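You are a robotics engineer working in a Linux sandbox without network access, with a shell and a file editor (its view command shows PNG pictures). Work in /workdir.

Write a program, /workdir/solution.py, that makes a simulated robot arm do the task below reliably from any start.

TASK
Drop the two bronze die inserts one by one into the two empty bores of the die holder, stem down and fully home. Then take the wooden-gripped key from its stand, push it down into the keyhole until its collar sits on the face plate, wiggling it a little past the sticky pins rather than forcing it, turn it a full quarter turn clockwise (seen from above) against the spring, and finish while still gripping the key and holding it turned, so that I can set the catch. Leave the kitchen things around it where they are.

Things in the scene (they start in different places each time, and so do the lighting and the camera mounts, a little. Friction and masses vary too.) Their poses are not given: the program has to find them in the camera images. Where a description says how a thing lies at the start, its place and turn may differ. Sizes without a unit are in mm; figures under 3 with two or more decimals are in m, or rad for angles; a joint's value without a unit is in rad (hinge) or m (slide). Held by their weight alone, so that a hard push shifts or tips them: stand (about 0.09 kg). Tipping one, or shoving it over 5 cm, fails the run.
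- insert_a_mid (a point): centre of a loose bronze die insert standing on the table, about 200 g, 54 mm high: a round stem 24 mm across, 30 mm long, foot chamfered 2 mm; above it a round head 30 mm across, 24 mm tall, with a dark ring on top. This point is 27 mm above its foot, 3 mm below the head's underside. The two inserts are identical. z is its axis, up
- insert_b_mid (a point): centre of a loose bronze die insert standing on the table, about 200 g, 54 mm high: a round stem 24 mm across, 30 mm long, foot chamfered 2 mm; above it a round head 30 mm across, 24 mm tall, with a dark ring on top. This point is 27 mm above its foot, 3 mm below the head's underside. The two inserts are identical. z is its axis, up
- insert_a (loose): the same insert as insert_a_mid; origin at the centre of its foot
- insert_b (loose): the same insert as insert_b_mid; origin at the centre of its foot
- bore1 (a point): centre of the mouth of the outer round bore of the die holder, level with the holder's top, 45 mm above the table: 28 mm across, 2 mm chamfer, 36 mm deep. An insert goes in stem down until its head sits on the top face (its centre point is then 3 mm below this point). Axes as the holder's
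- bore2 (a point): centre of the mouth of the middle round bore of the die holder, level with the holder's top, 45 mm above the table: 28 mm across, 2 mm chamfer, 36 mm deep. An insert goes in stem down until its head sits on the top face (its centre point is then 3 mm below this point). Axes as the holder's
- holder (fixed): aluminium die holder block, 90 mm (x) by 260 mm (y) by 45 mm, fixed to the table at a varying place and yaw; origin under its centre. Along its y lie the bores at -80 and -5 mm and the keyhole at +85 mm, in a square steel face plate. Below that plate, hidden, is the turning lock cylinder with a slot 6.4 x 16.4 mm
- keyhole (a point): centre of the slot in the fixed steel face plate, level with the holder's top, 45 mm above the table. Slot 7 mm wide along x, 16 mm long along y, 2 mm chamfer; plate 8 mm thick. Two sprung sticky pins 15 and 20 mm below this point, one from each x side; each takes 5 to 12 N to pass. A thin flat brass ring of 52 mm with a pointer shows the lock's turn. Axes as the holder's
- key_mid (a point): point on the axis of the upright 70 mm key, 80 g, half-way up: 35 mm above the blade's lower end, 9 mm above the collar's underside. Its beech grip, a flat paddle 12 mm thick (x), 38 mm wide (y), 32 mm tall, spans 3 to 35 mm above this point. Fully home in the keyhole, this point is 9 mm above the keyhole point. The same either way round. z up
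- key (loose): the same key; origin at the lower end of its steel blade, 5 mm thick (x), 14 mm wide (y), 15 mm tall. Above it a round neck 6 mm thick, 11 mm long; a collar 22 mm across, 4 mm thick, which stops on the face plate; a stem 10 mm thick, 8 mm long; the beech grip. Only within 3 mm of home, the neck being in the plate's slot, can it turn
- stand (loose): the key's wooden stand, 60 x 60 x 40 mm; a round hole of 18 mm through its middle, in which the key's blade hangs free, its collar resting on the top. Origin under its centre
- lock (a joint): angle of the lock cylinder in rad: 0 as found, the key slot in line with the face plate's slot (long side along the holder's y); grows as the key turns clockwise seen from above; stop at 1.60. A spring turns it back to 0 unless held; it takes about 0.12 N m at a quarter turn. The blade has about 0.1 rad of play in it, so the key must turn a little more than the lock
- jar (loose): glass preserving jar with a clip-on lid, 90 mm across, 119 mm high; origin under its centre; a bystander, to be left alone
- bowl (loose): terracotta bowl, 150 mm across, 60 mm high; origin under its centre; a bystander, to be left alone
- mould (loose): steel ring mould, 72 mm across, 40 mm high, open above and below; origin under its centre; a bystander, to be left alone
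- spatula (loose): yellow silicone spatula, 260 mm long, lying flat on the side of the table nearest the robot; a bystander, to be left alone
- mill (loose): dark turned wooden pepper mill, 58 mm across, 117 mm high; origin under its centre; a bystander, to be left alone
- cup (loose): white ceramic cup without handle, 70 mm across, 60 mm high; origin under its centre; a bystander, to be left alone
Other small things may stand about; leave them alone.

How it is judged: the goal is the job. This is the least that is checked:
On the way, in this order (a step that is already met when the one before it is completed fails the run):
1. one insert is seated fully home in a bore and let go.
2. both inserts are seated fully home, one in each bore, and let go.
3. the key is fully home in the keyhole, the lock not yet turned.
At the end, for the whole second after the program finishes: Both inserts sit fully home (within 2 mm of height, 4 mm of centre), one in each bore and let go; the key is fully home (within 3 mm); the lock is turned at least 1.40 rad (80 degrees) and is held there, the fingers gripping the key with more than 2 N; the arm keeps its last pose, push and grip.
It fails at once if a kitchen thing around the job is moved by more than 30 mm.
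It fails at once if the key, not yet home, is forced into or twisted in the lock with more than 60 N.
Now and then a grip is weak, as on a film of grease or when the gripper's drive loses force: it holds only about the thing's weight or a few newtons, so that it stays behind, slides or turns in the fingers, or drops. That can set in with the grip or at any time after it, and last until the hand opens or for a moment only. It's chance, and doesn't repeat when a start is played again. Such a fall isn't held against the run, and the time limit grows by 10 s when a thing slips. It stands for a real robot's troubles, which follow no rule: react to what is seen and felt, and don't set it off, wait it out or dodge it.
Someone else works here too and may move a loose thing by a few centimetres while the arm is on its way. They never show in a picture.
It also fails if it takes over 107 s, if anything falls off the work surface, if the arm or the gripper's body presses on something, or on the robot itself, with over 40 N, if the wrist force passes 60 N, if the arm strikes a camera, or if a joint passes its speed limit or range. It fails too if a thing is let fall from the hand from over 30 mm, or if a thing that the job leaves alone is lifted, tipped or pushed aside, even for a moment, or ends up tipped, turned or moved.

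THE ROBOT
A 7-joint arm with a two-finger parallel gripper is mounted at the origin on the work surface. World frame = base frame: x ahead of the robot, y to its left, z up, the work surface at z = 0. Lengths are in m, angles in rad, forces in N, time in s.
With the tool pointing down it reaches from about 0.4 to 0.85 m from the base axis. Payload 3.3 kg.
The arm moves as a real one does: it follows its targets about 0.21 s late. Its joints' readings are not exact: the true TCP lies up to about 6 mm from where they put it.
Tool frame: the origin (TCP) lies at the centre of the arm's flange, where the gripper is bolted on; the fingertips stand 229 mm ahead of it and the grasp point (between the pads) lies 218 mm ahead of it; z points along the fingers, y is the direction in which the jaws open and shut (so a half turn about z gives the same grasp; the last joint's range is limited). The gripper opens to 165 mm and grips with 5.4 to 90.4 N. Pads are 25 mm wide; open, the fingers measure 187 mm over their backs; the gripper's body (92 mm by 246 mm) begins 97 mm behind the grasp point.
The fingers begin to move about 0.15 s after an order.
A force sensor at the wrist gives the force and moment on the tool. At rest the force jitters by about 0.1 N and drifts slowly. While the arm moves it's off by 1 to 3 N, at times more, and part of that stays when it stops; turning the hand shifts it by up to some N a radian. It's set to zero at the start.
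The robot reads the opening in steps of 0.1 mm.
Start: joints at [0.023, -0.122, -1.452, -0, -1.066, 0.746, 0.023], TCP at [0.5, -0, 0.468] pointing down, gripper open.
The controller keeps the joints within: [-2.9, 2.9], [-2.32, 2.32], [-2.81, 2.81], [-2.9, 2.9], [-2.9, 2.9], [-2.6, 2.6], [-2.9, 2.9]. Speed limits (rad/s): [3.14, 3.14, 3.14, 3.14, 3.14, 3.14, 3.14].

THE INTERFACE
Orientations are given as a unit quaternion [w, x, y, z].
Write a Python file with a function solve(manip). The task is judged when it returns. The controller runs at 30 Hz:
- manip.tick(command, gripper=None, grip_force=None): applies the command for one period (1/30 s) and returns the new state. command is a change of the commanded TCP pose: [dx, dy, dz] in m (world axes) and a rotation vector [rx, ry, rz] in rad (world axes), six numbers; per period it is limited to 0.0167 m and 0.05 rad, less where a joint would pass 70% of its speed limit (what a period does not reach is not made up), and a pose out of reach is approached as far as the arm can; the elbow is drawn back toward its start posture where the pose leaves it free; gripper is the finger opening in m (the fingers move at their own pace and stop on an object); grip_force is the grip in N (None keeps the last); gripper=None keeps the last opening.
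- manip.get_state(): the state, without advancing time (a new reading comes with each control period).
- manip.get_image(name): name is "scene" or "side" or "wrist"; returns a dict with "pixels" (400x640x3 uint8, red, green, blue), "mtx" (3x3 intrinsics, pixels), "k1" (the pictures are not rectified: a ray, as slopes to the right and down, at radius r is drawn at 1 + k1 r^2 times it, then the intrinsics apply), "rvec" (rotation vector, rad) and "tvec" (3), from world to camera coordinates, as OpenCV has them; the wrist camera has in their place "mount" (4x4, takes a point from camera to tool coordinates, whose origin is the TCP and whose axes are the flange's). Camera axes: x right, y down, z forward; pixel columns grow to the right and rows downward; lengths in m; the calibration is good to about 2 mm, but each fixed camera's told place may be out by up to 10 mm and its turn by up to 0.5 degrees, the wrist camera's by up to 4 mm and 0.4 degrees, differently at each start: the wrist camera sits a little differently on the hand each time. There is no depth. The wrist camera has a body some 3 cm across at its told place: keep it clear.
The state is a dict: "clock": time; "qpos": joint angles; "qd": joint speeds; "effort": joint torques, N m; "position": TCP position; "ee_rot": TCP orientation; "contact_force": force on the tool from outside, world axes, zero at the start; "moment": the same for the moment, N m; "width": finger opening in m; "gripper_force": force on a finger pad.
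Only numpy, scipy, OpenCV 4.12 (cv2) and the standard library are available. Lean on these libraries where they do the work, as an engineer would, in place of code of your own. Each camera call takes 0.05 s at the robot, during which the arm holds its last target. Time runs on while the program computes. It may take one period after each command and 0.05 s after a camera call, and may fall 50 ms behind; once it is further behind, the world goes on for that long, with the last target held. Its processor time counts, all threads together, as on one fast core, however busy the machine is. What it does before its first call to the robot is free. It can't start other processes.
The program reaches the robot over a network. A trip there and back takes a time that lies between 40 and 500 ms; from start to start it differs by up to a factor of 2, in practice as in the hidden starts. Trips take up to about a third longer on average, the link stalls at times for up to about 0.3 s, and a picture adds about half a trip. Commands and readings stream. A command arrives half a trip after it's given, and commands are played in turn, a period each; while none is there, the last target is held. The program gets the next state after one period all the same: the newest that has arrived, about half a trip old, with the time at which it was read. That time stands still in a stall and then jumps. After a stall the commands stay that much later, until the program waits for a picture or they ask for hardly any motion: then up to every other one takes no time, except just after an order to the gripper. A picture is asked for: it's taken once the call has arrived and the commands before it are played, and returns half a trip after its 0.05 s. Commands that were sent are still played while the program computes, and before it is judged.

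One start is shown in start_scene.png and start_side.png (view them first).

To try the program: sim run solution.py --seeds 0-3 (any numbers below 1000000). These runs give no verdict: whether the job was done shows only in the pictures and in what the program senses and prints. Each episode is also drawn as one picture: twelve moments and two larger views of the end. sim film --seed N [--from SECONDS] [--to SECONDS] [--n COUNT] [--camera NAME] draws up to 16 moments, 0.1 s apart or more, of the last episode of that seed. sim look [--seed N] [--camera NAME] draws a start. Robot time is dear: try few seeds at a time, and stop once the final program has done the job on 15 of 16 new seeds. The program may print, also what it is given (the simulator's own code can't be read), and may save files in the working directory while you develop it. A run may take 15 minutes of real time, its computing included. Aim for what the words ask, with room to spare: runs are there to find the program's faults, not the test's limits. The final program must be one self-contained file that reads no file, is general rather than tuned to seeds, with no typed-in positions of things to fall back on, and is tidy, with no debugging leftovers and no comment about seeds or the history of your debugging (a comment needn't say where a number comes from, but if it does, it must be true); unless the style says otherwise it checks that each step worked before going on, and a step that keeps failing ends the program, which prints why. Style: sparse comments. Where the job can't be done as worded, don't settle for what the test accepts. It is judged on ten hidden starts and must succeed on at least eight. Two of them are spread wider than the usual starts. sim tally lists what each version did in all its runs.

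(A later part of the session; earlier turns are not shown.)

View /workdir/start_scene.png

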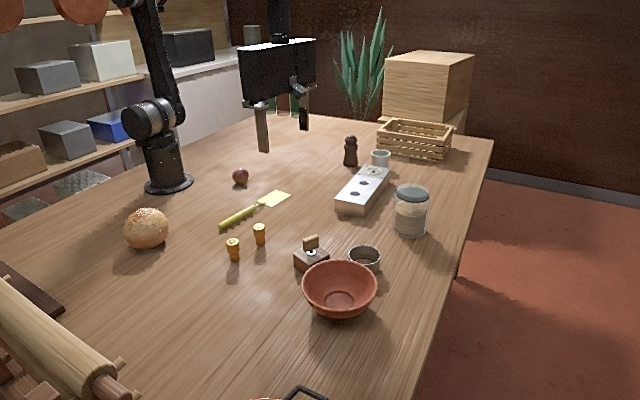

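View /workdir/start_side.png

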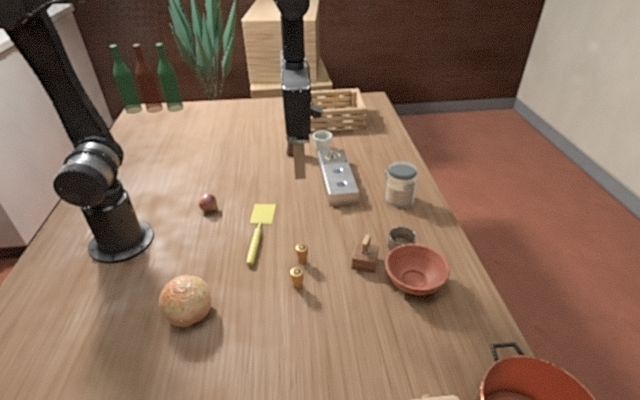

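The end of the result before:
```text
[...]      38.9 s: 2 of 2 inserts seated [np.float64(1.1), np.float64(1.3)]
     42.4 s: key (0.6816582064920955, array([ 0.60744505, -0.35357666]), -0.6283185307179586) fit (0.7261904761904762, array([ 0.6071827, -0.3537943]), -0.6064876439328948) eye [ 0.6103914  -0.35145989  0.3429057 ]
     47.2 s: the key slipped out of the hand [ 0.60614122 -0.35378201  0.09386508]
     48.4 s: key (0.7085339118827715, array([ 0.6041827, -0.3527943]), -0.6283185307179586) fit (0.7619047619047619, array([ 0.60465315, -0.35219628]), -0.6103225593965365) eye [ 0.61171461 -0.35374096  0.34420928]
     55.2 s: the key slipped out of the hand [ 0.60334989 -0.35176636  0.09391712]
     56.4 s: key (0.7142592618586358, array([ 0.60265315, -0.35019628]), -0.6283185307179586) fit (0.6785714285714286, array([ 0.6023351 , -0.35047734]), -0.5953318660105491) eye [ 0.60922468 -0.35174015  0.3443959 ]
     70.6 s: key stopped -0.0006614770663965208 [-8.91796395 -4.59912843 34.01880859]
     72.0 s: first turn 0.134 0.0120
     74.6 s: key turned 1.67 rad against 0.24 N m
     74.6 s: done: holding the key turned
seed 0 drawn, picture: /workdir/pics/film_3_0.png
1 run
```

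```bash
cd /workdir; cat > tl.py <<'E'
import pickle,sys,numpy as np
from scipy.spatial.transform import Rotation as Ro
np.set_printoptions(precision=1,suppress=True,linewidth=200,floatmode='fixed')
rec,log=pickle.load(open(sys.argv[1],'rb')); a,b,n=float(sys.argv[2]),float(sys.argv[3]),int(sys.argv[4])
cum=np.cumsum([l[0] for l in log],0)
for i,(c,g,f,s) in enumerate(log):
    if a<=s['clock']<=b and i%n==0:
        R=Ro.from_quat(s['ee_rot'],scalar_first=True); tip=s['position']+R.apply([0,0,.229]); x=-R.apply([1,0,0])
        print('%.2f cz%.1f cy%.2f'%(s['clock'],cum[i,2]*1e3+238.7,cum[i,5]),tip*1e3,'%.3f'%np.arctan2(x[1],x[0]),'F',s['contact_force'],'M %.2f %.2f %.3f'%tuple(s['moment']),'w%.1f g%.0f'%(s['width']*1e3,s['gripper_force']),g,f)
E
python3 tl.py d/run_1799218940925.pkl 11.8 22.5 6; echo; python3 tl.py d/run_1799218940925.pkl 45 47.5 3;  echo; python3 tl.py d/run_1799218940925.pkl 53.5 55.5 3; echo; python3 tl.py d/run_1799218940925.pkl 60 76 4
```

View /workdir/pics/film_3_0.png

```text
11.93 cz127.1 cy0.00 [ 465.4 -164.6  135.1] 0.001 F [-0.1 -0.0 -0.0] M 0.00 0.00 0.000 w54.0 g0 0.054 None
12.11 cz108.3 cy0.00 [ 465.6 -164.6  134.4] 0.001 F [-2.0  0.1  0.3] M 0.03 0.20 -0.005 w54.0 g0 0.054 None
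12.32 cz99.3 cy0.00 [ 489.8 -166.1  125.0] -0.001 F [-0.6  0.4 -0.1] M -0.00 0.07 -0.002 w54.0 g0 0.054 None
12.52 cz72.9 cy0.00 [ 527.4 -167.5  109.5] -0.001 F [ 1.5  0.6 -0.9] M -0.04 -0.15 -0.001 w54.0 g0 0.054 None
12.72 cz61.2 cy0.00 [ 543.7 -165.4   95.7] 0.003 F [-0.3  0.1  0.0] M 0.01 0.03 -0.006 w54.0 g0 0.054 None
12.93 cz61.2 cy0.00 [ 547.7 -166.2   74.9] 0.002 F [ 0.1 -0.4 -1.1] M 0.00 0.01 -0.000 w54.0 g0 0.054 None
13.12 cz61.2 cy0.00 [ 547.1 -166.1   64.1] 0.001 F [-0.3  0.1 -0.0] M -0.00 0.01 -0.002 w54.0 g0 0.054 None
13.32 cz61.2 cy0.00 [ 547.4 -166.2   62.0] 0.001 F [-0.3 -0.3 -0.2] M -0.01 0.02 -0.004 w54.0 g0 0.054 None
13.52 cz57.2 cy0.00 [ 547.4 -166.1   61.5] 0.001 F [-0.4  0.3  0.2] M 0.00 0.02 -0.006 w54.0 g0 0.054 None
13.72 cz53.4 cy0.00 [ 547.4 -166.1   60.9] 0.001 F [-0.4  0.2  0.1] M 0.00 0.01 0.001 w54.0 g0 0.054 None
13.92 cz49.9 cy0.00 [ 547.1 -166.4   56.9] 0.001 F [-0.6 -0.1 -0.2] M 0.00 0.02 -0.003 w54.0 g0 0.054 None
14.12 cz46.0 cy0.00 [ 547.1 -166.5   53.3] 0.001 F [-0.2  0.3  0.0] M 0.00 0.01 0.002 w54.0 g0 0.054 None
14.32 cz42.5 cy0.00 [ 547.1 -166.6   49.7] 0.001 F [-0.0  0.2 -0.2] M -0.00 0.01 -0.001 w54.0 g0 0.054 None
14.52 cz38.8 cy0.00 [ 547.1 -166.6   46.2] 0.001 F [-0.2  0.3  0.2] M 0.00 0.01 -0.003 w54.0 g0 0.054 None
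14.72 cz37.2 cy0.00 [ 547.1 -166.6   42.5] 0.001 F [-0.3 -0.1 -0.0] M 0.00 0.01 -0.000 w54.0 g0 0.054 None
14.91 cz37.2 cy0.00 [ 547.1 -166.6   39.2] 0.001 F [-0.3 -0.1 -0.4] M -0.00 0.01 -0.001 w54.0 g0 0.054 None
15.11 cz37.2 cy0.00 [ 547.1 -166.6   37.6] 0.001 F [-0.1  0.2 -0.1] M 0.00 0.02 -0.001 w54.0 g0 0.0 30
15.30 cz37.2 cy0.00 [ 547.1 -166.6   37.3] 0.001 F [-0.1 -0.0 -0.0] M 0.00 0.02 0.000 w54.0 g0 0.0 30
15.50 cz37.2 cy0.00 [ 547.1 -166.4   37.2] 0.000 F [ 1.4  4.0 -0.2] M 0.64 -0.14 -0.004 w29.5 g1 0.0 30
15.72 cz40.9 cy0.00 [ 547.1 -166.6   37.2] 0.000 F [-0.1  0.0 -0.1] M 0.00 0.02 0.003 w28.7 g30 0.0 30
15.93 cz81.9 cy0.00 [ 547.1 -166.6   37.2] 0.000 F [-0.0  0.2 -0.3] M 0.01 0.01 0.004 w28.7 g30 0.0 30
16.12 cz127.1 cy0.00 [ 543.9 -165.8   42.3] 0.000 F [ 0.1  0.2 -5.0] M 0.01 0.02 -0.003 w28.7 g30 0.0 30
16.32 cz135.2 cy0.00 [ 547.6 -167.0   83.6] 0.000 F [ 0.6 -0.1 -2.6] M 0.01 0.01 -0.006 w28.7 g30 0.0 30
16.52 cz135.2 cy0.00 [ 548.9 -167.3  121.9] 0.000 F [-0.0  0.6 -0.6] M -0.01 -0.01 0.002 w28.7 g30 0.0 30
16.72 cz135.2 cy0.00 [ 545.9 -165.2  132.2] -0.005 F [-1.1 -1.9 -3.2] M -0.33 0.10 -0.004 w28.7 g30 0.0 30
16.93 cz135.2 cy0.00 [ 544.3 -140.4  136.1] -0.004 F [ 0.6 -1.3 -2.9] M -0.12 -0.00 -0.005 w28.7 g30 0.0 30
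17.12 cz135.2 cy0.00 [539.3 -97.2 136.1] -0.002 F [ 0.1 -0.1 -1.4] M -0.09 -0.00 0.004 w28.7 g30 0.0 30
17.31 cz135.2 cy0.00 [532.9 -40.4 136.3] -0.001 F [-1.3 -0.4 -3.0] M -0.05 0.01 -0.005 w28.7 g30 0.0 30
17.52 cz135.2 cy0.00 [524.3  31.8 136.4] -0.000 F [ 0.0  1.7 -4.2] M 0.00 0.02 -0.001 w28.7 g30 0.0 30
17.73 cz135.2 cy0.00 [514.9  99.0 136.3] 0.004 F [-1.4  2.3 -2.2] M 0.27 -0.01 -0.003 w28.7 g30 0.0 30
17.93 cz131.9 cy0.00 [504.9 154.3 135.3] 0.008 F [-0.4  1.8 -2.3] M 0.08 0.04 -0.006 w28.7 g30 0.0 30
18.12 cz102.0 cy0.00 [500.0 192.8 135.4] 0.008 F [-0.9  1.4 -3.0] M 0.17 0.06 0.002 w28.7 g30 0.0 30
18.30 cz90.3 cy0.00 [499.0 206.5 133.4] 0.005 F [ 0.2  0.4 -2.4] M 0.07 0.05 0.006 w28.7 g30 0.0 30
18.52 cz90.3 cy0.00 [501.4 210.6 111.9] 0.001 F [ 0.1  0.4 -3.1] M 0.05 -0.08 -0.002 w28.7 g30 0.0 30
18.73 cz90.3 cy0.00 [498.7 209.7  94.3] 0.000 F [-0.4  0.2 -3.3] M 0.00 0.03 0.001 w28.7 g30 0.0 30
18.93 cz90.3 cy0.00 [499.8 210.2  91.3] 0.000 F [ 0.1 -0.1 -2.7] M 0.00 0.01 0.000 w28.7 g30 0.0 30
19.12 cz90.3 cy0.00 [500.9 210.8  90.7] 0.001 F [-0.0  0.1 -2.4] M -0.00 0.01 0.003 w28.7 g30 0.0 30
19.32 cz90.3 cy0.00 [500.6 210.8  90.5] 0.001 F [-0.0  0.1 -2.8] M 0.01 0.01 -0.002 w28.7 g30 0.0 30
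19.52 cz84.3 cy0.00 [500.1 210.6  90.4] 0.001 F [-0.1  0.1 -2.5] M 0.01 0.01 0.008 w28.7 g30 0.0 30
19.73 cz81.8 cy0.00 [499.5 210.3  88.9] 0.001 F [-0.4  0.1 -2.3] M -0.00 0.01 0.001 w28.7 g30 0.0 30
19.93 cz77.4 cy0.00 [499.4 210.3  84.4] 0.001 F [-0.1 -0.1 -2.6] M 0.00 0.01 0.005 w28.7 g30 0.0 30
20.12 cz74.2 cy0.00 [499.8 210.4  81.3] 0.001 F [-0.2  0.0 -2.4] M 0.00 0.01 0.001 w28.7 g30 0.0 30
20.31 cz70.6 cy0.00 [499.7 210.4  77.7] 0.001 F [-0.2  0.4 -2.8] M 0.00 0.02 0.002 w28.7 g30 0.0 30
20.52 cz66.8 cy0.00 [499.8 210.4  74.2] 0.001 F [-0.3 -0.0 -2.5] M 0.00 0.00 -0.002 w28.7 g30 0.0 30
20.73 cz63.1 cy0.00 [499.8 210.4  70.3] 0.001 F [-0.3  0.3 -3.0] M 0.01 0.01 -0.003 w28.7 g30 0.0 30
20.92 cz59.5 cy0.00 [499.8 210.4  66.9] 0.001 F [-0.6  0.1 -3.0] M 0.01 0.01 0.002 w28.7 g30 0.0 30
21.12 cz56.0 cy0.00 [499.8 210.4  63.3] 0.001 F [ 0.0  0.4 -2.8] M 0.01 0.01 -0.005 w28.7 g30 0.0 30
21.32 cz52.7 cy0.00 [499.8 210.4  59.6] 0.001 F [-0.0  0.0 -2.7] M 0.01 0.02 -0.004 w28.7 g30 0.0 30
21.51 cz48.7 cy0.00 [499.8 210.4  56.3] 0.001 F [-0.3  0.4 -2.9] M 0.01 0.01 0.004 w28.7 g30 0.0 30
21.72 cz47.3 cy0.00 [499.8 210.4  52.6] 0.001 F [ 0.1  0.1 -2.5] M 0.02 0.01 -0.002 w28.7 g30 0.0 30
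21.93 cz52.2 cy0.00 [500.0 210.4  51.7] -0.002 F [-1.6  0.3 12.2] M -0.16 0.47 -0.004 w28.7 g30 0.054 30
22.12 cz52.2 cy0.00 [500.0 210.5  51.6] 0.000 F [-1.9  0.4 12.6] M -0.09 0.58 -0.008 w28.7 g30 0.054 30
22.32 cz56.2 cy0.00 [501.1 210.7  51.1] -0.000 F [ 0.3  0.6 -0.5] M 0.03 -0.02 0.001 w52.7 g0 0.054 30

45.02 cz71.0 cy0.97 [ 607.2 -354.3   78.1] 0.965 F [-2.2 -0.6  0.1] M -0.04 0.09 -0.024 w45.0 g0 0.045 30
45.12 cz69.4 cy0.97 [ 607.2 -354.3   76.5] 0.965 F [-2.5 -0.8  0.0] M -0.04 0.09 -0.019 w45.0 g0 0.045 30
45.23 cz67.6 cy0.97 [ 607.3 -354.3   74.6] 0.965 F [-2.3 -1.1  0.2] M -0.03 0.08 -0.014 w45.0 g0 0.045 30
45.33 cz65.6 cy0.97 [ 607.3 -354.4   72.7] 0.965 F [-2.5 -0.5 -0.1] M -0.03 0.08 -0.016 w45.0 g0 0.045 30
45.42 cz64.5 cy0.97 [ 607.3 -354.3   70.9] 0.965 F [-2.6 -0.7  0.0] M -0.04 0.10 -0.021 w45.0 g0 0.045 30
45.52 cz62.4 cy0.97 [ 607.3 -354.4   69.1] 0.965 F [-2.4 -0.8 -0.1] M -0.03 0.08 -0.016 w45.0 g0 0.045 30
45.62 cz62.2 cy0.97 [ 607.3 -354.3   67.4] 0.965 F [-2.4 -0.8  0.0] M -0.03 0.09 -0.022 w45.0 g0 0.045 30
45.73 cz62.2 cy0.97 [ 607.3 -354.3   65.8] 0.965 F [-2.5 -0.6  0.1] M -0.03 0.09 -0.024 w45.0 g0 0.045 30
45.83 cz62.2 cy0.97 [ 607.3 -354.3   64.2] 0.965 F [-2.4 -0.7  0.1] M -0.03 0.08 -0.023 w45.0 g0 0.045 30
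45.92 cz62.2 cy0.97 [ 607.2 -354.3   63.1] 0.965 F [-2.5 -0.2 -0.2] M -0.03 0.08 -0.026 w45.0 g0 0.045 30
46.02 cz62.2 cy0.97 [ 607.3 -354.3   62.5] 0.965 F [-2.6 -0.6 -0.2] M -0.03 0.09 -0.024 w45.0 g0 0.0 60.0
46.12 cz62.2 cy0.97 [ 607.3 -354.4   62.4] 0.965 F [-2.6 -0.7  0.2] M -0.03 0.09 -0.021 w45.0 g0 0.0 60.0
46.22 cz62.2 cy0.97 [ 607.4 -354.4   62.3] 0.965 F [-2.1 -0.6  0.1] M -0.03 0.08 -0.019 w45.0 g0 0.0 60.0
46.33 cz62.2 cy0.97 [ 607.4 -354.4   62.3] 0.965 F [-2.5 -0.6  0.0] M -0.03 0.08 -0.023 w42.0 g0 0.0 60.0
46.42 cz62.2 cy0.97 [ 607.4 -354.4   62.2] 0.965 F [-2.5 -0.4 -0.1] M -0.04 0.09 -0.021 w20.5 g0 0.0 60.0
46.52 cz62.2 cy0.97 [ 607.4 -354.4   62.2] 0.965 F [-2.3 -0.5 -0.0] M -0.02 0.11 -0.024 w11.8 g60 0.0 60.0
46.62 cz63.2 cy0.97 [ 607.4 -354.4   62.2] 0.965 F [-2.7 -0.7  0.1] M -0.02 0.10 -0.018 w11.8 g60 0.0 60.0
46.73 cz76.7 cy0.97 [ 607.4 -354.4   62.2] 0.965 F [-2.5 -0.3 -0.1] M -0.02 0.10 -0.026 w12.0 g3 0.0 60.0
46.81 cz100.0 cy0.97 [ 607.4 -354.4   62.2] 0.965 F [-2.6 -0.5  0.3] M -0.02 0.10 -0.022 w12.0 g2 0.0 60.0
46.92 cz125.8 cy0.97 [ 607.4 -354.4   62.1] 0.965 F [-2.6 -0.6  0.3] M -0.04 0.09 -0.020 w12.0 g2 0.0 60.0
47.02 cz146.6 cy0.97 [ 605.9 -353.6   65.3] 0.965 F [-2.4 -1.1 -2.4] M -0.09 0.01 -0.022 w12.0 g2 0.0 60.0
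47.11 cz155.2 cy0.97 [ 605.5 -353.4   76.4] 0.965 F [-3.2 -0.9 -1.5] M -0.05 0.07 -0.025 w12.0 g2 0.0 60.0
47.21 cz154.9 cy0.97 [ 606.4 -353.9   97.8] 0.965 F [-1.8 -0.5 -1.9] M -0.03 0.09 -0.025 w4.1 g0 0.045 60.0
47.33 cz151.7 cy0.97 [ 608.3 -355.0  124.7] 0.965 F [-1.7 -0.4  0.2] M -0.04 0.07 -0.029 w0.4 g0 0.045 60.0
47.42 cz146.2 cy0.97 [ 608.6 -355.2  140.3] 0.965 F [-1.6 -0.2  2.1] M -0.05 0.07 -0.022 w0.4 g0 0.045 60.0

53.55 cz62.5 cy0.96 [ 604.8 -352.3   69.7] 0.960 F [-2.3 -1.0 -0.3] M -0.03 0.09 -0.029 w45.0 g0 0.045 60.0
53.66 cz62.2 cy0.96 [ 604.8 -352.3   67.8] 0.960 F [-2.2 -0.4 -0.2] M -0.04 0.09 -0.024 w45.0 g0 0.045 60.0
53.76 cz62.2 cy0.96 [ 604.8 -352.3   66.0] 0.960 F [-2.6 -0.5 -0.1] M -0.04 0.10 -0.024 w45.0 g0 0.045 60.0
53.86 cz62.2 cy0.96 [ 604.8 -352.3   64.3] 0.960 F [-2.5 -0.7 -0.1] M -0.04 0.09 -0.021 w45.0 g0 0.045 60.0
53.96 cz62.2 cy0.96 [ 604.7 -352.2   63.1] 0.960 F [-2.6 -0.8 -0.1] M -0.04 0.08 -0.022 w45.0 g0 0.045 60.0
54.06 cz62.2 cy0.96 [ 604.7 -352.3   62.6] 0.960 F [-2.6 -0.6  0.2] M -0.04 0.09 -0.022 w45.0 g0 0.0 60.0
54.16 cz62.2 cy0.96 [ 604.8 -352.3   62.4] 0.960 F [-2.5 -0.5  0.2] M -0.03 0.08 -0.023 w45.0 g0 0.0 60.0
54.26 cz62.2 cy0.96 [ 604.8 -352.3   62.3] 0.960 F [-2.3 -0.9  0.3] M -0.03 0.09 -0.021 w45.0 g0 0.0 60.0
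54.36 cz62.2 cy0.96 [ 604.8 -352.3   62.3] 0.960 F [-2.4 -0.5  0.2] M -0.03 0.08 -0.014 w43.1 g0 0.0 60.0
54.46 cz62.2 cy0.96 [ 604.9 -352.3   62.3] 0.961 F [-2.4 -0.5 -0.1] M -0.04 0.08 -0.020 w22.6 g0 0.0 60.0
54.54 cz62.2 cy0.96 [ 604.9 -352.4   62.2] 0.960 F [-2.4 -0.7 -0.6] M -0.04 0.10 -0.018 w11.8 g60 0.0 60.0
54.66 cz63.3 cy0.96 [ 604.9 -352.4   62.1] 0.960 F [-2.8 -0.1  0.4] M -0.08 0.05 -0.022 w11.8 g60 0.0 60.0
54.76 cz76.8 cy0.96 [ 604.9 -352.4   62.1] 0.960 F [-2.3 -0.5 -0.1] M -0.06 0.04 -0.023 w12.0 g7 0.0 60.0
54.86 cz100.1 cy0.96 [ 604.9 -352.4   62.1] 0.960 F [-2.1 -0.5 -0.1] M -0.07 0.04 -0.024 w12.0 g6 0.0 60.0
54.96 cz125.8 cy0.96 [ 604.9 -352.4   62.1] 0.960 F [-2.0 -0.8 -0.0] M -0.10 -0.03 -0.020 w12.0 g6 0.0 60.0
55.06 cz146.6 cy0.96 [ 603.4 -351.6   65.3] 0.960 F [-3.0 -1.1 -3.4] M -0.16 -0.10 -0.022 w12.0 g6 0.0 60.0
55.15 cz155.2 cy0.96 [ 603.0 -351.5   77.9] 0.960 F [-2.3 -1.8 -2.6] M -0.06 0.04 -0.027 w12.0 g6 0.0 60.0
55.25 cz155.0 cy0.96 [ 603.7 -352.0   99.8] 0.960 F [-3.3 -0.2  0.4] M -0.02 0.10 -0.017 w3.2 g0 0.045 60.0
55.33 cz151.7 cy0.96 [ 605.4 -352.9  119.5] 0.960 F [-2.0 -2.2  1.4] M -0.06 0.04 -0.025 w0.5 g0 0.045 60.0
55.45 cz146.2 cy0.96 [ 606.0 -353.1  140.4] 0.960 F [-2.4 -0.9  2.4] M -0.04 0.08 -0.024 w0.4 g0 0.045 60.0

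60.02 cz90.0 cy0.98 [ 601.8 -350.7   89.5] 0.976 F [-2.4 -0.5 -0.3] M -0.03 0.08 -0.022 w45.0 g0 0.045 60.0
60.15 cz89.1 cy0.98 [ 601.8 -350.7   89.5] 0.976 F [-2.4 -0.4  0.2] M -0.03 0.08 -0.020 w45.0 g0 0.045 60.0
60.28 cz85.1 cy0.98 [ 601.8 -350.7   89.5] 0.976 F [-2.5 -0.4  0.2] M -0.02 0.09 -0.023 w45.0 g0 0.045 60.0
60.42 cz81.5 cy0.98 [ 601.8 -350.6   89.2] 0.976 F [-2.6 -0.7  0.2] M -0.03 0.09 -0.021 w45.0 g0 0.045 60.0
60.54 cz80.9 cy0.98 [ 602.1 -350.5   88.6] 0.976 F [-2.6 -0.6  0.6] M -0.03 0.08 -0.023 w45.0 g0 0.045 60.0
60.68 cz78.6 cy0.98 [ 602.2 -350.5   85.6] 0.975 F [-2.3 -0.8  0.0] M -0.04 0.08 -0.027 w45.0 g0 0.045 60.0
60.83 cz75.4 cy0.98 [ 602.2 -350.4   82.6] 0.975 F [-2.3 -0.7  0.1] M -0.04 0.08 -0.019 w45.0 g0 0.045 60.0
60.95 cz73.4 cy0.98 [ 602.4 -350.5   80.9] 0.975 F [-2.0 -0.6  0.4] M -0.04 0.08 -0.022 w45.0 g0 0.045 60.0
61.09 cz71.0 cy0.98 [ 602.4 -350.5   78.2] 0.975 F [-2.6 -1.1 -0.1] M -0.04 0.09 -0.025 w45.0 g0 0.045 60.0
61.22 cz68.3 cy0.98 [ 602.4 -350.5   75.7] 0.975 F [-2.7 -0.6  0.1] M -0.03 0.08 -0.018 w45.0 g0 0.045 60.0
61.36 cz66.1 cy0.98 [ 602.4 -350.5   73.4] 0.975 F [-2.2 -0.3  0.0] M -0.04 0.08 -0.018 w45.0 g0 0.045 60.0
61.49 cz63.6 cy0.98 [ 602.4 -350.5   70.8] 0.975 F [-2.7 -0.8  0.4] M -0.03 0.08 -0.019 w45.0 g0 0.045 60.0
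61.61 cz62.1 cy0.98 [ 602.4 -350.5   68.7] 0.975 F [-2.8 -0.5 -0.0] M -0.03 0.09 -0.019 w45.0 g0 0.045 60.0
61.71 cz62.1 cy0.98 [ 602.4 -350.5   66.9] 0.975 F [-2.5 -0.7 -0.2] M -0.04 0.09 -0.025 w45.0 g0 0.045 60.0
61.89 cz62.1 cy0.98 [ 602.4 -350.5   63.7] 0.975 F [-2.1 -0.3  0.1] M -0.03 0.07 -0.022 w45.0 g0 0.045 60.0
62.02 cz62.1 cy0.98 [ 602.4 -350.5   62.6] 0.975 F [-2.3 -0.5 -0.1] M -0.03 0.08 -0.012 w45.0 g0 0.0 60.0
62.16 cz62.1 cy0.98 [ 602.5 -350.6   62.3] 0.975 F [-2.2 -0.6 -0.0] M -0.03 0.08 -0.020 w45.0 g0 0.0 60.0
62.28 cz62.1 cy0.98 [ 602.5 -350.6   62.2] 0.975 F [-2.5 -0.5  0.2] M -0.03 0.08 -0.021 w45.0 g0 0.0 60.0
62.42 cz62.1 cy0.98 [ 602.5 -350.6   62.2] 0.976 F [-2.8 -0.4  0.3] M -0.03 0.09 -0.023 w32.4 g0 0.0 60.0
62.56 cz62.1 cy0.98 [ 602.6 -350.7   62.1] 0.974 F [-2.5 -0.8 -0.7] M -0.03 0.10 -0.030 w11.8 g60 0.0 60.0
62.68 cz66.1 cy0.98 [ 602.6 -350.7   62.1] 0.974 F [-2.3 -0.7  0.1] M -0.03 0.10 -0.029 w11.8 g60 0.0 60.0
62.83 cz91.6 cy0.98 [ 602.6 -350.7   62.1] 0.974 F [-2.5 -0.5  0.0] M -0.04 0.10 -0.022 w11.8 g60 0.0 60.0
62.95 cz125.7 cy0.98 [ 602.6 -350.7   62.1] 0.974 F [-2.3 -0.5 -0.1] M -0.03 0.10 -0.023 w11.8 g60 0.0 60.0
63.09 cz151.1 cy0.98 [ 600.2 -349.3   67.3] 0.975 F [-2.9  0.4 -3.4] M -0.06 0.05 -0.019 w11.8 g60 0.0 60.0
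63.21 cz155.1 cy0.98 [ 601.0 -349.7   87.9] 0.975 F [-2.7 -0.2 -2.5] M -0.02 0.09 -0.025 w11.8 g60 0.0 60.0
63.34 cz155.1 cy0.98 [ 603.2 -351.0  119.3] 0.975 F [-2.5 -0.6 -0.8] M -0.03 0.07 -0.017 w11.8 g60 0.0 60.0
63.49 cz155.1 cy0.99 [ 603.6 -351.2  144.0] 0.975 F [-2.3 -0.6  1.1] M -0.05 0.06 -0.022 w11.8 g60 0.0 60.0
63.62 cz155.1 cy1.00 [ 601.5 -349.7  151.1] 0.974 F [-2.3 -0.9 -1.6] M -0.03 0.10 -0.018 w11.8 g60 0.0 60.0
63.74 cz155.1 cy1.01 [ 600.9 -342.5  155.2] 0.976 F [-1.7 -1.2 -1.2] M -0.10 0.08 -0.018 w11.8 g60 0.0 60.0
63.89 cz155.1 cy1.03 [ 599.0 -324.0  155.6] 0.987 F [-2.1 -1.2 -2.0] M -0.09 0.08 -0.021 w11.8 g60 0.0 60.0
64.03 cz155.1 cy1.05 [ 596.6 -301.1  155.4] 0.999 F [-2.9 -0.4 -0.1] M -0.09 0.09 -0.020 w11.8 g60 0.0 60.0
64.16 cz155.1 cy1.07 [ 593.6 -272.6  155.5] 1.013 F [-2.4 -0.5 -0.2] M -0.08 0.09 -0.024 w11.8 g60 0.0 60.0
64.29 cz155.1 cy1.09 [ 590.0 -239.5  155.7] 1.029 F [-3.7 -0.8 -0.4] M -0.08 0.08 -0.024 w11.8 g60 0.0 60.0
64.42 cz155.1 cy1.11 [ 586.0 -204.6  155.9] 1.046 F [-2.9 -0.6 -0.5] M -0.07 0.09 -0.023 w11.8 g60 0.0 60.0
64.56 cz155.1 cy1.13 [ 581.1 -161.5  156.0] 1.067 F [-3.1  0.1  1.1] M -0.06 0.10 -0.024 w11.8 g60 0.0 60.0
64.69 cz155.1 cy1.16 [ 576.1 -118.3  156.0] 1.089 F [-1.9 -0.3  0.1] M -0.05 0.09 -0.025 w11.8 g60 0.0 60.0
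64.82 cz155.1 cy1.18 [571.2 -76.3 156.0] 1.109 F [-2.0 -1.7  0.1] M -0.05 0.08 -0.022 w11.8 g60 0.0 60.0
64.96 cz155.1 cy1.20 [565.4 -27.8 156.0] 1.133 F [-2.3 -1.2  0.0] M -0.05 0.10 -0.021 w11.8 g60 0.0 60.0
65.08 cz155.1 cy1.22 [560.3  15.2 156.0] 1.154 F [-3.0 -0.7 -0.9] M -0.04 0.08 -0.027 w11.8 g60 0.0 60.0
65.22 cz155.1 cy1.24 [554.7  61.1 155.9] 1.178 F [-3.2 -1.4 -0.5] M -0.05 0.10 -0.024 w11.8 g60 0.0 60.0
65.34 cz155.1 cy1.25 [548.5 102.5 155.8] 1.201 F [-2.8 -1.3  0.9] M -0.03 0.06 -0.027 w11.8 g60 0.0 60.0
65.49 cz155.1 cy1.27 [540.4 147.8 155.1] 1.224 F [-2.3 -1.1 -0.2] M -0.02 0.12 -0.026 w11.8 g60 0.0 60.0
65.57 cz155.1 cy1.28 [537.6 169.2 155.1] 1.234 F [-2.8 -1.3  0.6] M -0.01 0.11 -0.028 w11.8 g60 0.0 60.0
65.76 cz155.1 cy1.29 [531.9 218.5 155.2] 1.258 F [-2.3 -0.7 -0.5] M 0.08 0.11 -0.028 w11.8 g60 0.0 60.0
65.89 cz155.1 cy1.29 [529.1 239.4 155.2] 1.270 F [-3.3 -0.4 -0.4] M 0.03 0.12 -0.025 w11.8 g60 0.0 60.0
66.02 cz151.6 cy1.29 [528.2 250.9 155.4] 1.271 F [-3.0 -1.7 -0.7] M -0.06 0.11 -0.024 w11.8 g60 0.0 60.0
66.15 cz130.4 cy1.29 [527.5 265.8 155.2] 1.272 F [-3.1 -1.3 -1.3] M -0.06 0.09 -0.027 w11.8 g60 0.0 60.0
66.27 cz106.8 cy1.29 [527.4 281.5 155.1] 1.282 F [-2.7 -1.1 -0.2] M 0.02 -0.03 -0.023 w11.8 g60 0.0 60.0
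66.42 cz99.2 cy1.29 [525.1 293.5 154.7] 1.292 F [-2.8 -0.8 -0.4] M 0.00 0.12 -0.024 w11.8 g60 0.0 60.0
66.55 cz99.2 cy1.29 [524.9 296.4 150.6] 1.292 F [-3.3 -1.2  0.9] M -0.03 0.13 -0.029 w11.8 g60 0.0 60.0
66.68 cz99.2 cy1.29 [526.4 298.0 133.7] 1.292 F [-2.8 -1.7  0.1] M -0.04 0.10 -0.021 w11.8 g60 0.0 60.0
66.83 cz99.2 cy1.29 [524.9 297.3 112.9] 1.291 F [-3.0 -1.0 -1.7] M -0.05 0.11 -0.026 w11.8 g60 0.0 60.0
66.95 cz99.2 cy1.29 [524.1 296.9 103.9] 1.291 F [-3.2 -0.8 -1.1] M -0.04 0.12 -0.020 w11.8 g60 0.0 60.0
67.09 cz99.2 cy1.29 [524.7 297.2 100.9] 1.291 F [-2.8 -1.1 -1.0] M -0.05 0.10 -0.032 w11.8 g60 0.0 60.0
67.22 cz99.2 cy1.29 [525.2 297.6 100.0] 1.291 F [-2.8 -1.3 -0.3] M -0.05 0.09 -0.027 w11.8 g60 0.0 60.0
67.36 cz99.2 cy1.29 [525.1 297.6  99.7] 1.291 F [-3.2 -1.4 -0.6] M -0.06 0.10 -0.027 w11.8 g60 0.0 60.0
67.48 cz98.2 cy1.29 [524.9 297.6  99.4] 1.291 F [-3.0 -1.4 -0.6] M -0.05 0.11 -0.023 w11.8 g60 0.0 60.0
67.62 cz96.0 cy1.29 [524.8 297.5  99.3] 1.291 F [-3.0 -1.3 -0.5] M -0.05 0.10 -0.027 w11.8 g60 0.0 60.0
67.76 cz93.9 cy1.29 [524.8 297.5  99.0] 1.291 F [-3.0 -1.6 -0.5] M -0.05 0.10 -0.024 w11.8 g60 0.0 60.0
67.88 cz91.8 cy1.29 [524.7 297.4  97.9] 1.291 F [-2.8 -1.2 -0.3] M -0.06 0.10 -0.027 w11.8 g60 0.0 60.0
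68.03 cz89.6 cy1.29 [524.6 297.4  95.8] 1.291 F [-3.2 -1.5 -0.9] M -0.05 0.11 -0.024 w11.8 g60 0.0 60.0
68.16 cz87.5 cy1.29 [524.6 297.4  93.7] 1.291 F [-2.8 -1.4 -0.6] M -0.04 0.10 -0.029 w11.8 g60 0.0 60.0
68.29 cz85.4 cy1.29 [524.6 297.4  91.6] 1.291 F [-3.3 -1.7 -0.9] M -0.05 0.10 -0.025 w11.8 g60 0.0 60.0
68.40 cz83.2 cy1.29 [524.6 297.4  89.9] 1.291 F [-2.9 -1.3 -1.1] M -0.05 0.10 -0.026 w11.8 g60 0.0 60.0
68.56 cz81.1 cy1.29 [524.6 297.4  87.4] 1.291 F [-2.8 -1.4 -0.7] M -0.06 0.11 -0.027 w11.8 g60 0.0 60.0
68.67 cz79.0 cy1.29 [524.7 297.4  85.5] 1.291 F [-2.8 -1.6 -0.6] M -0.06 0.11 -0.039 w11.8 g60 0.0 60.0
68.83 cz76.8 cy1.29 [524.7 297.4  83.2] 1.291 F [-3.4 -1.2 -0.8] M -0.05 0.11 -0.026 w11.8 g60 0.0 60.0
68.96 cz74.7 cy1.29 [524.7 297.4  81.0] 1.291 F [-3.3 -1.2 -0.5] M -0.05 0.11 -0.028 w11.8 g60 0.0 60.0
69.07 cz72.6 cy1.29 [524.3 297.2  79.4] 1.291 F [-3.5 -0.4  0.8] M 0.17 0.25 -0.031 w11.8 g60 0.0 60.0
69.22 cz70.4 cy1.29 [524.0 297.3  77.3] 1.291 F [-3.7 -0.1  2.3] M 0.32 0.35 -0.026 w11.8 g60 0.0 60.0
69.36 cz68.6 cy1.29 [524.2 297.3  75.2] 1.291 F [-4.2 -1.3  4.0] M -0.06 0.33 -0.025 w11.8 g60 0.0 60.0
69.49 cz67.7 cy1.31 [524.8 297.4  73.0] 1.290 F [-3.0 -1.2  2.4] M -0.05 0.16 -0.031 w11.8 g60 0.0 60.0
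69.62 cz65.5 cy1.32 [524.8 297.4  70.4] 1.289 F [-2.9 -1.4  1.5] M -0.07 0.10 -0.030 w11.8 g60 0.0 60.0
69.76 cz63.4 cy1.29 [524.9 297.4  68.7] 1.291 F [-2.8 -1.6  2.3] M -0.06 0.09 -0.024 w11.8 g60 0.0 60.0
69.89 cz61.3 cy1.28 [524.9 297.4  67.2] 1.307 F [-2.6 -1.4  2.4] M -0.08 0.08 -0.022 w11.8 g60 0.0 60.0
70.03 cz60.0 cy1.29 [524.9 297.4  66.6] 1.309 F [-4.1 -1.9 10.5] M -0.21 0.47 -0.028 w11.8 g60 0.0 60.0
70.15 cz59.2 cy1.29 [525.0 297.4  66.6] 1.296 F [-5.5 -2.8 18.3] M -0.48 0.89 0.085 w11.8 g60 0.0 60.0
70.28 cz59.1 cy1.29 [525.0 297.4  66.5] 1.292 F [-7.2 -4.0 26.2] M -0.74 1.32 0.096 w11.8 g60 0.0 60.0
70.42 cz59.3 cy1.29 [525.0 297.5  66.4] 1.293 F [-8.3 -4.6 31.6] M -0.90 1.62 0.068 w11.8 g60 0.0 60.0
70.55 cz59.5 cy1.29 [525.0 297.5  66.4] 1.294 F [-8.7 -4.6 33.6] M -0.96 1.76 0.057 w11.8 g60 0.0 60.0
70.69 cz64.3 cy1.29 [525.0 297.5  66.4] 1.294 F [-9.1 -4.9 34.2] M -0.98 1.80 0.049 w11.8 g60 0.0 60.0
70.83 cz65.1 cy1.29 [525.0 297.5  66.4] 1.294 F [-9.0 -4.6 34.2] M -0.99 1.81 0.055 w11.8 g60 0.0 15
70.96 cz65.1 cy1.29 [525.3 297.7  66.1] 1.294 F [-6.6 -2.9 14.8] M -0.34 0.95 -0.031 w12.0 g15 0.0 15
71.09 cz65.1 cy1.29 [525.3 297.7  66.1] 1.294 F [-6.6 -2.4 18.2] M -0.36 1.09 -0.030 w12.0 g15 0.0 15
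71.22 cz65.1 cy1.26 [525.3 297.7  66.1] 1.294 F [-5.7 -2.3 17.2] M -0.25 0.85 -0.031 w12.0 g15 0.0 15
71.35 cz65.1 cy1.12 [525.3 297.7  66.1] 1.294 F [-5.6 -2.0 17.2] M -0.20 0.76 -0.029 w12.0 g15 0.0 15
71.48 cz65.1 cy1.00 [525.3 297.7  66.1] 1.289 F [-5.3 -1.7 16.9] M -0.19 0.73 0.081 w12.0 g15 0.0 15
71.62 cz65.1 cy0.99 [525.4 297.7  66.1] 1.229 F [-4.0 -1.7 16.2] M -0.11 0.44 0.078 w12.0 g15 0.0 15
71.75 cz65.1 cy0.99 [525.4 297.8  66.1] 1.122 F [-4.2 -0.2 16.2] M 0.15 0.52 0.099 w12.0 g15 0.0 15
71.89 cz65.1 cy0.99 [525.4 297.8  66.1] 1.043 F [-4.0 -0.6 16.2] M 0.13 0.49 0.101 w12.0 g15 0.0 15
72.02 cz65.1 cy0.99 [525.4 297.8  66.1] 1.013 F [-4.0 -0.4 16.2] M 0.11 0.47 0.108 w12.0 g15 0.0 60.0
72.16 cz65.1 cy0.95 [525.4 297.8  66.1] 1.001 F [-3.9 -0.3 15.9] M 0.11 0.46 0.105 w12.0 g15 0.0 60.0
72.29 cz65.1 cy0.85 [525.4 297.8  66.1] 0.997 F [-4.1  0.0 15.8] M 0.14 0.51 0.117 w11.8 g60 0.0 60.0
72.42 cz65.1 cy0.72 [525.4 297.8  66.1] 0.981 F [-3.8 -0.5 15.5] M 0.13 0.48 0.121 w11.8 g60 0.0 60.0
72.56 cz65.1 cy0.57 [525.4 297.8  66.1] 0.928 F [-3.5  0.4 16.3] M 0.10 0.45 0.125 w11.8 g60 0.0 60.0
72.67 cz65.1 cy0.39 [525.4 297.8  66.1] 0.857 F [-3.8  0.5 15.7] M 0.06 0.42 0.134 w11.8 g60 0.0 60.0
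72.83 cz65.1 cy0.22 [525.4 297.8  66.1] 0.712 F [-2.8 -0.3 15.9] M -0.01 0.33 0.142 w11.8 g60 0.0 60.0
72.95 cz65.1 cy0.04 [525.4 297.8  66.1] 0.571 F [-3.2 -0.4 15.1] M -0.07 0.23 0.156 w11.8 g60 0.0 60.0
73.09 cz65.1 cy-0.11 [525.5 297.7  66.1] 0.393 F [-1.7 -0.4 15.8] M -0.18 0.20 0.165 w11.8 g60 0.0 60.0
73.22 cz65.1 cy-0.24 [525.5 297.6  66.1] 0.221 F [-1.7 -0.4 15.9] M -0.20 0.25 0.187 w11.8 g60 0.0 60.0
73.36 cz65.1 cy-0.33 [525.5 297.6  66.1] 0.054 F [-1.5 -1.4 15.7] M -0.23 0.28 0.191 w11.8 g60 0.0 60.0
73.48 cz65.1 cy-0.38 [525.5 297.5  66.1] -0.088 F [-0.9 -1.4 16.7] M -0.26 0.33 0.204 w11.8 g60 0.0 60.0
73.62 cz65.1 cy-0.38 [525.5 297.5  66.1] -0.221 F [-0.8 -1.6 17.7] M -0.30 0.40 0.206 w11.8 g60 0.0 60.0
73.76 cz65.1 cy-0.38 [525.5 297.5  66.1] -0.307 F [-1.0 -1.0 16.8] M -0.33 0.43 0.212 w11.8 g60 0.0 60.0
73.89 cz65.1 cy-0.38 [525.5 297.4  66.1] -0.350 F [-0.9 -1.6 16.7] M -0.34 0.45 0.213 w11.8 g60 0.0 60.0
74.02 cz65.1 cy-0.38 [525.5 297.4  66.1] -0.366 F [-0.8 -1.6 16.8] M -0.35 0.46 0.216 w11.8 g60 0.0 60.0
74.14 cz65.1 cy-0.38 [525.5 297.4  66.1] -0.372 F [-0.9 -1.6 17.0] M -0.36 0.47 0.210 w11.8 g60 0.0 60.0
74.27 cz65.1 cy-0.38 [525.5 297.4  66.1] -0.374 F [-1.1 -1.8 17.0] M -0.36 0.47 0.219 w11.8 g60 0.0 60.0
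74.38 cz65.1 cy-0.38 [525.5 297.4  66.1] -0.375 F [-1.0 -2.0 17.0] M -0.35 0.48 0.214 w11.8 g60 0.0 60.0
74.56 cz65.1 cy-0.38 [525.5 297.4  66.1] -0.375 F [-0.9 -1.7 17.1] M -0.36 0.46 0.220 w11.8 g60 0.0 60.0
```

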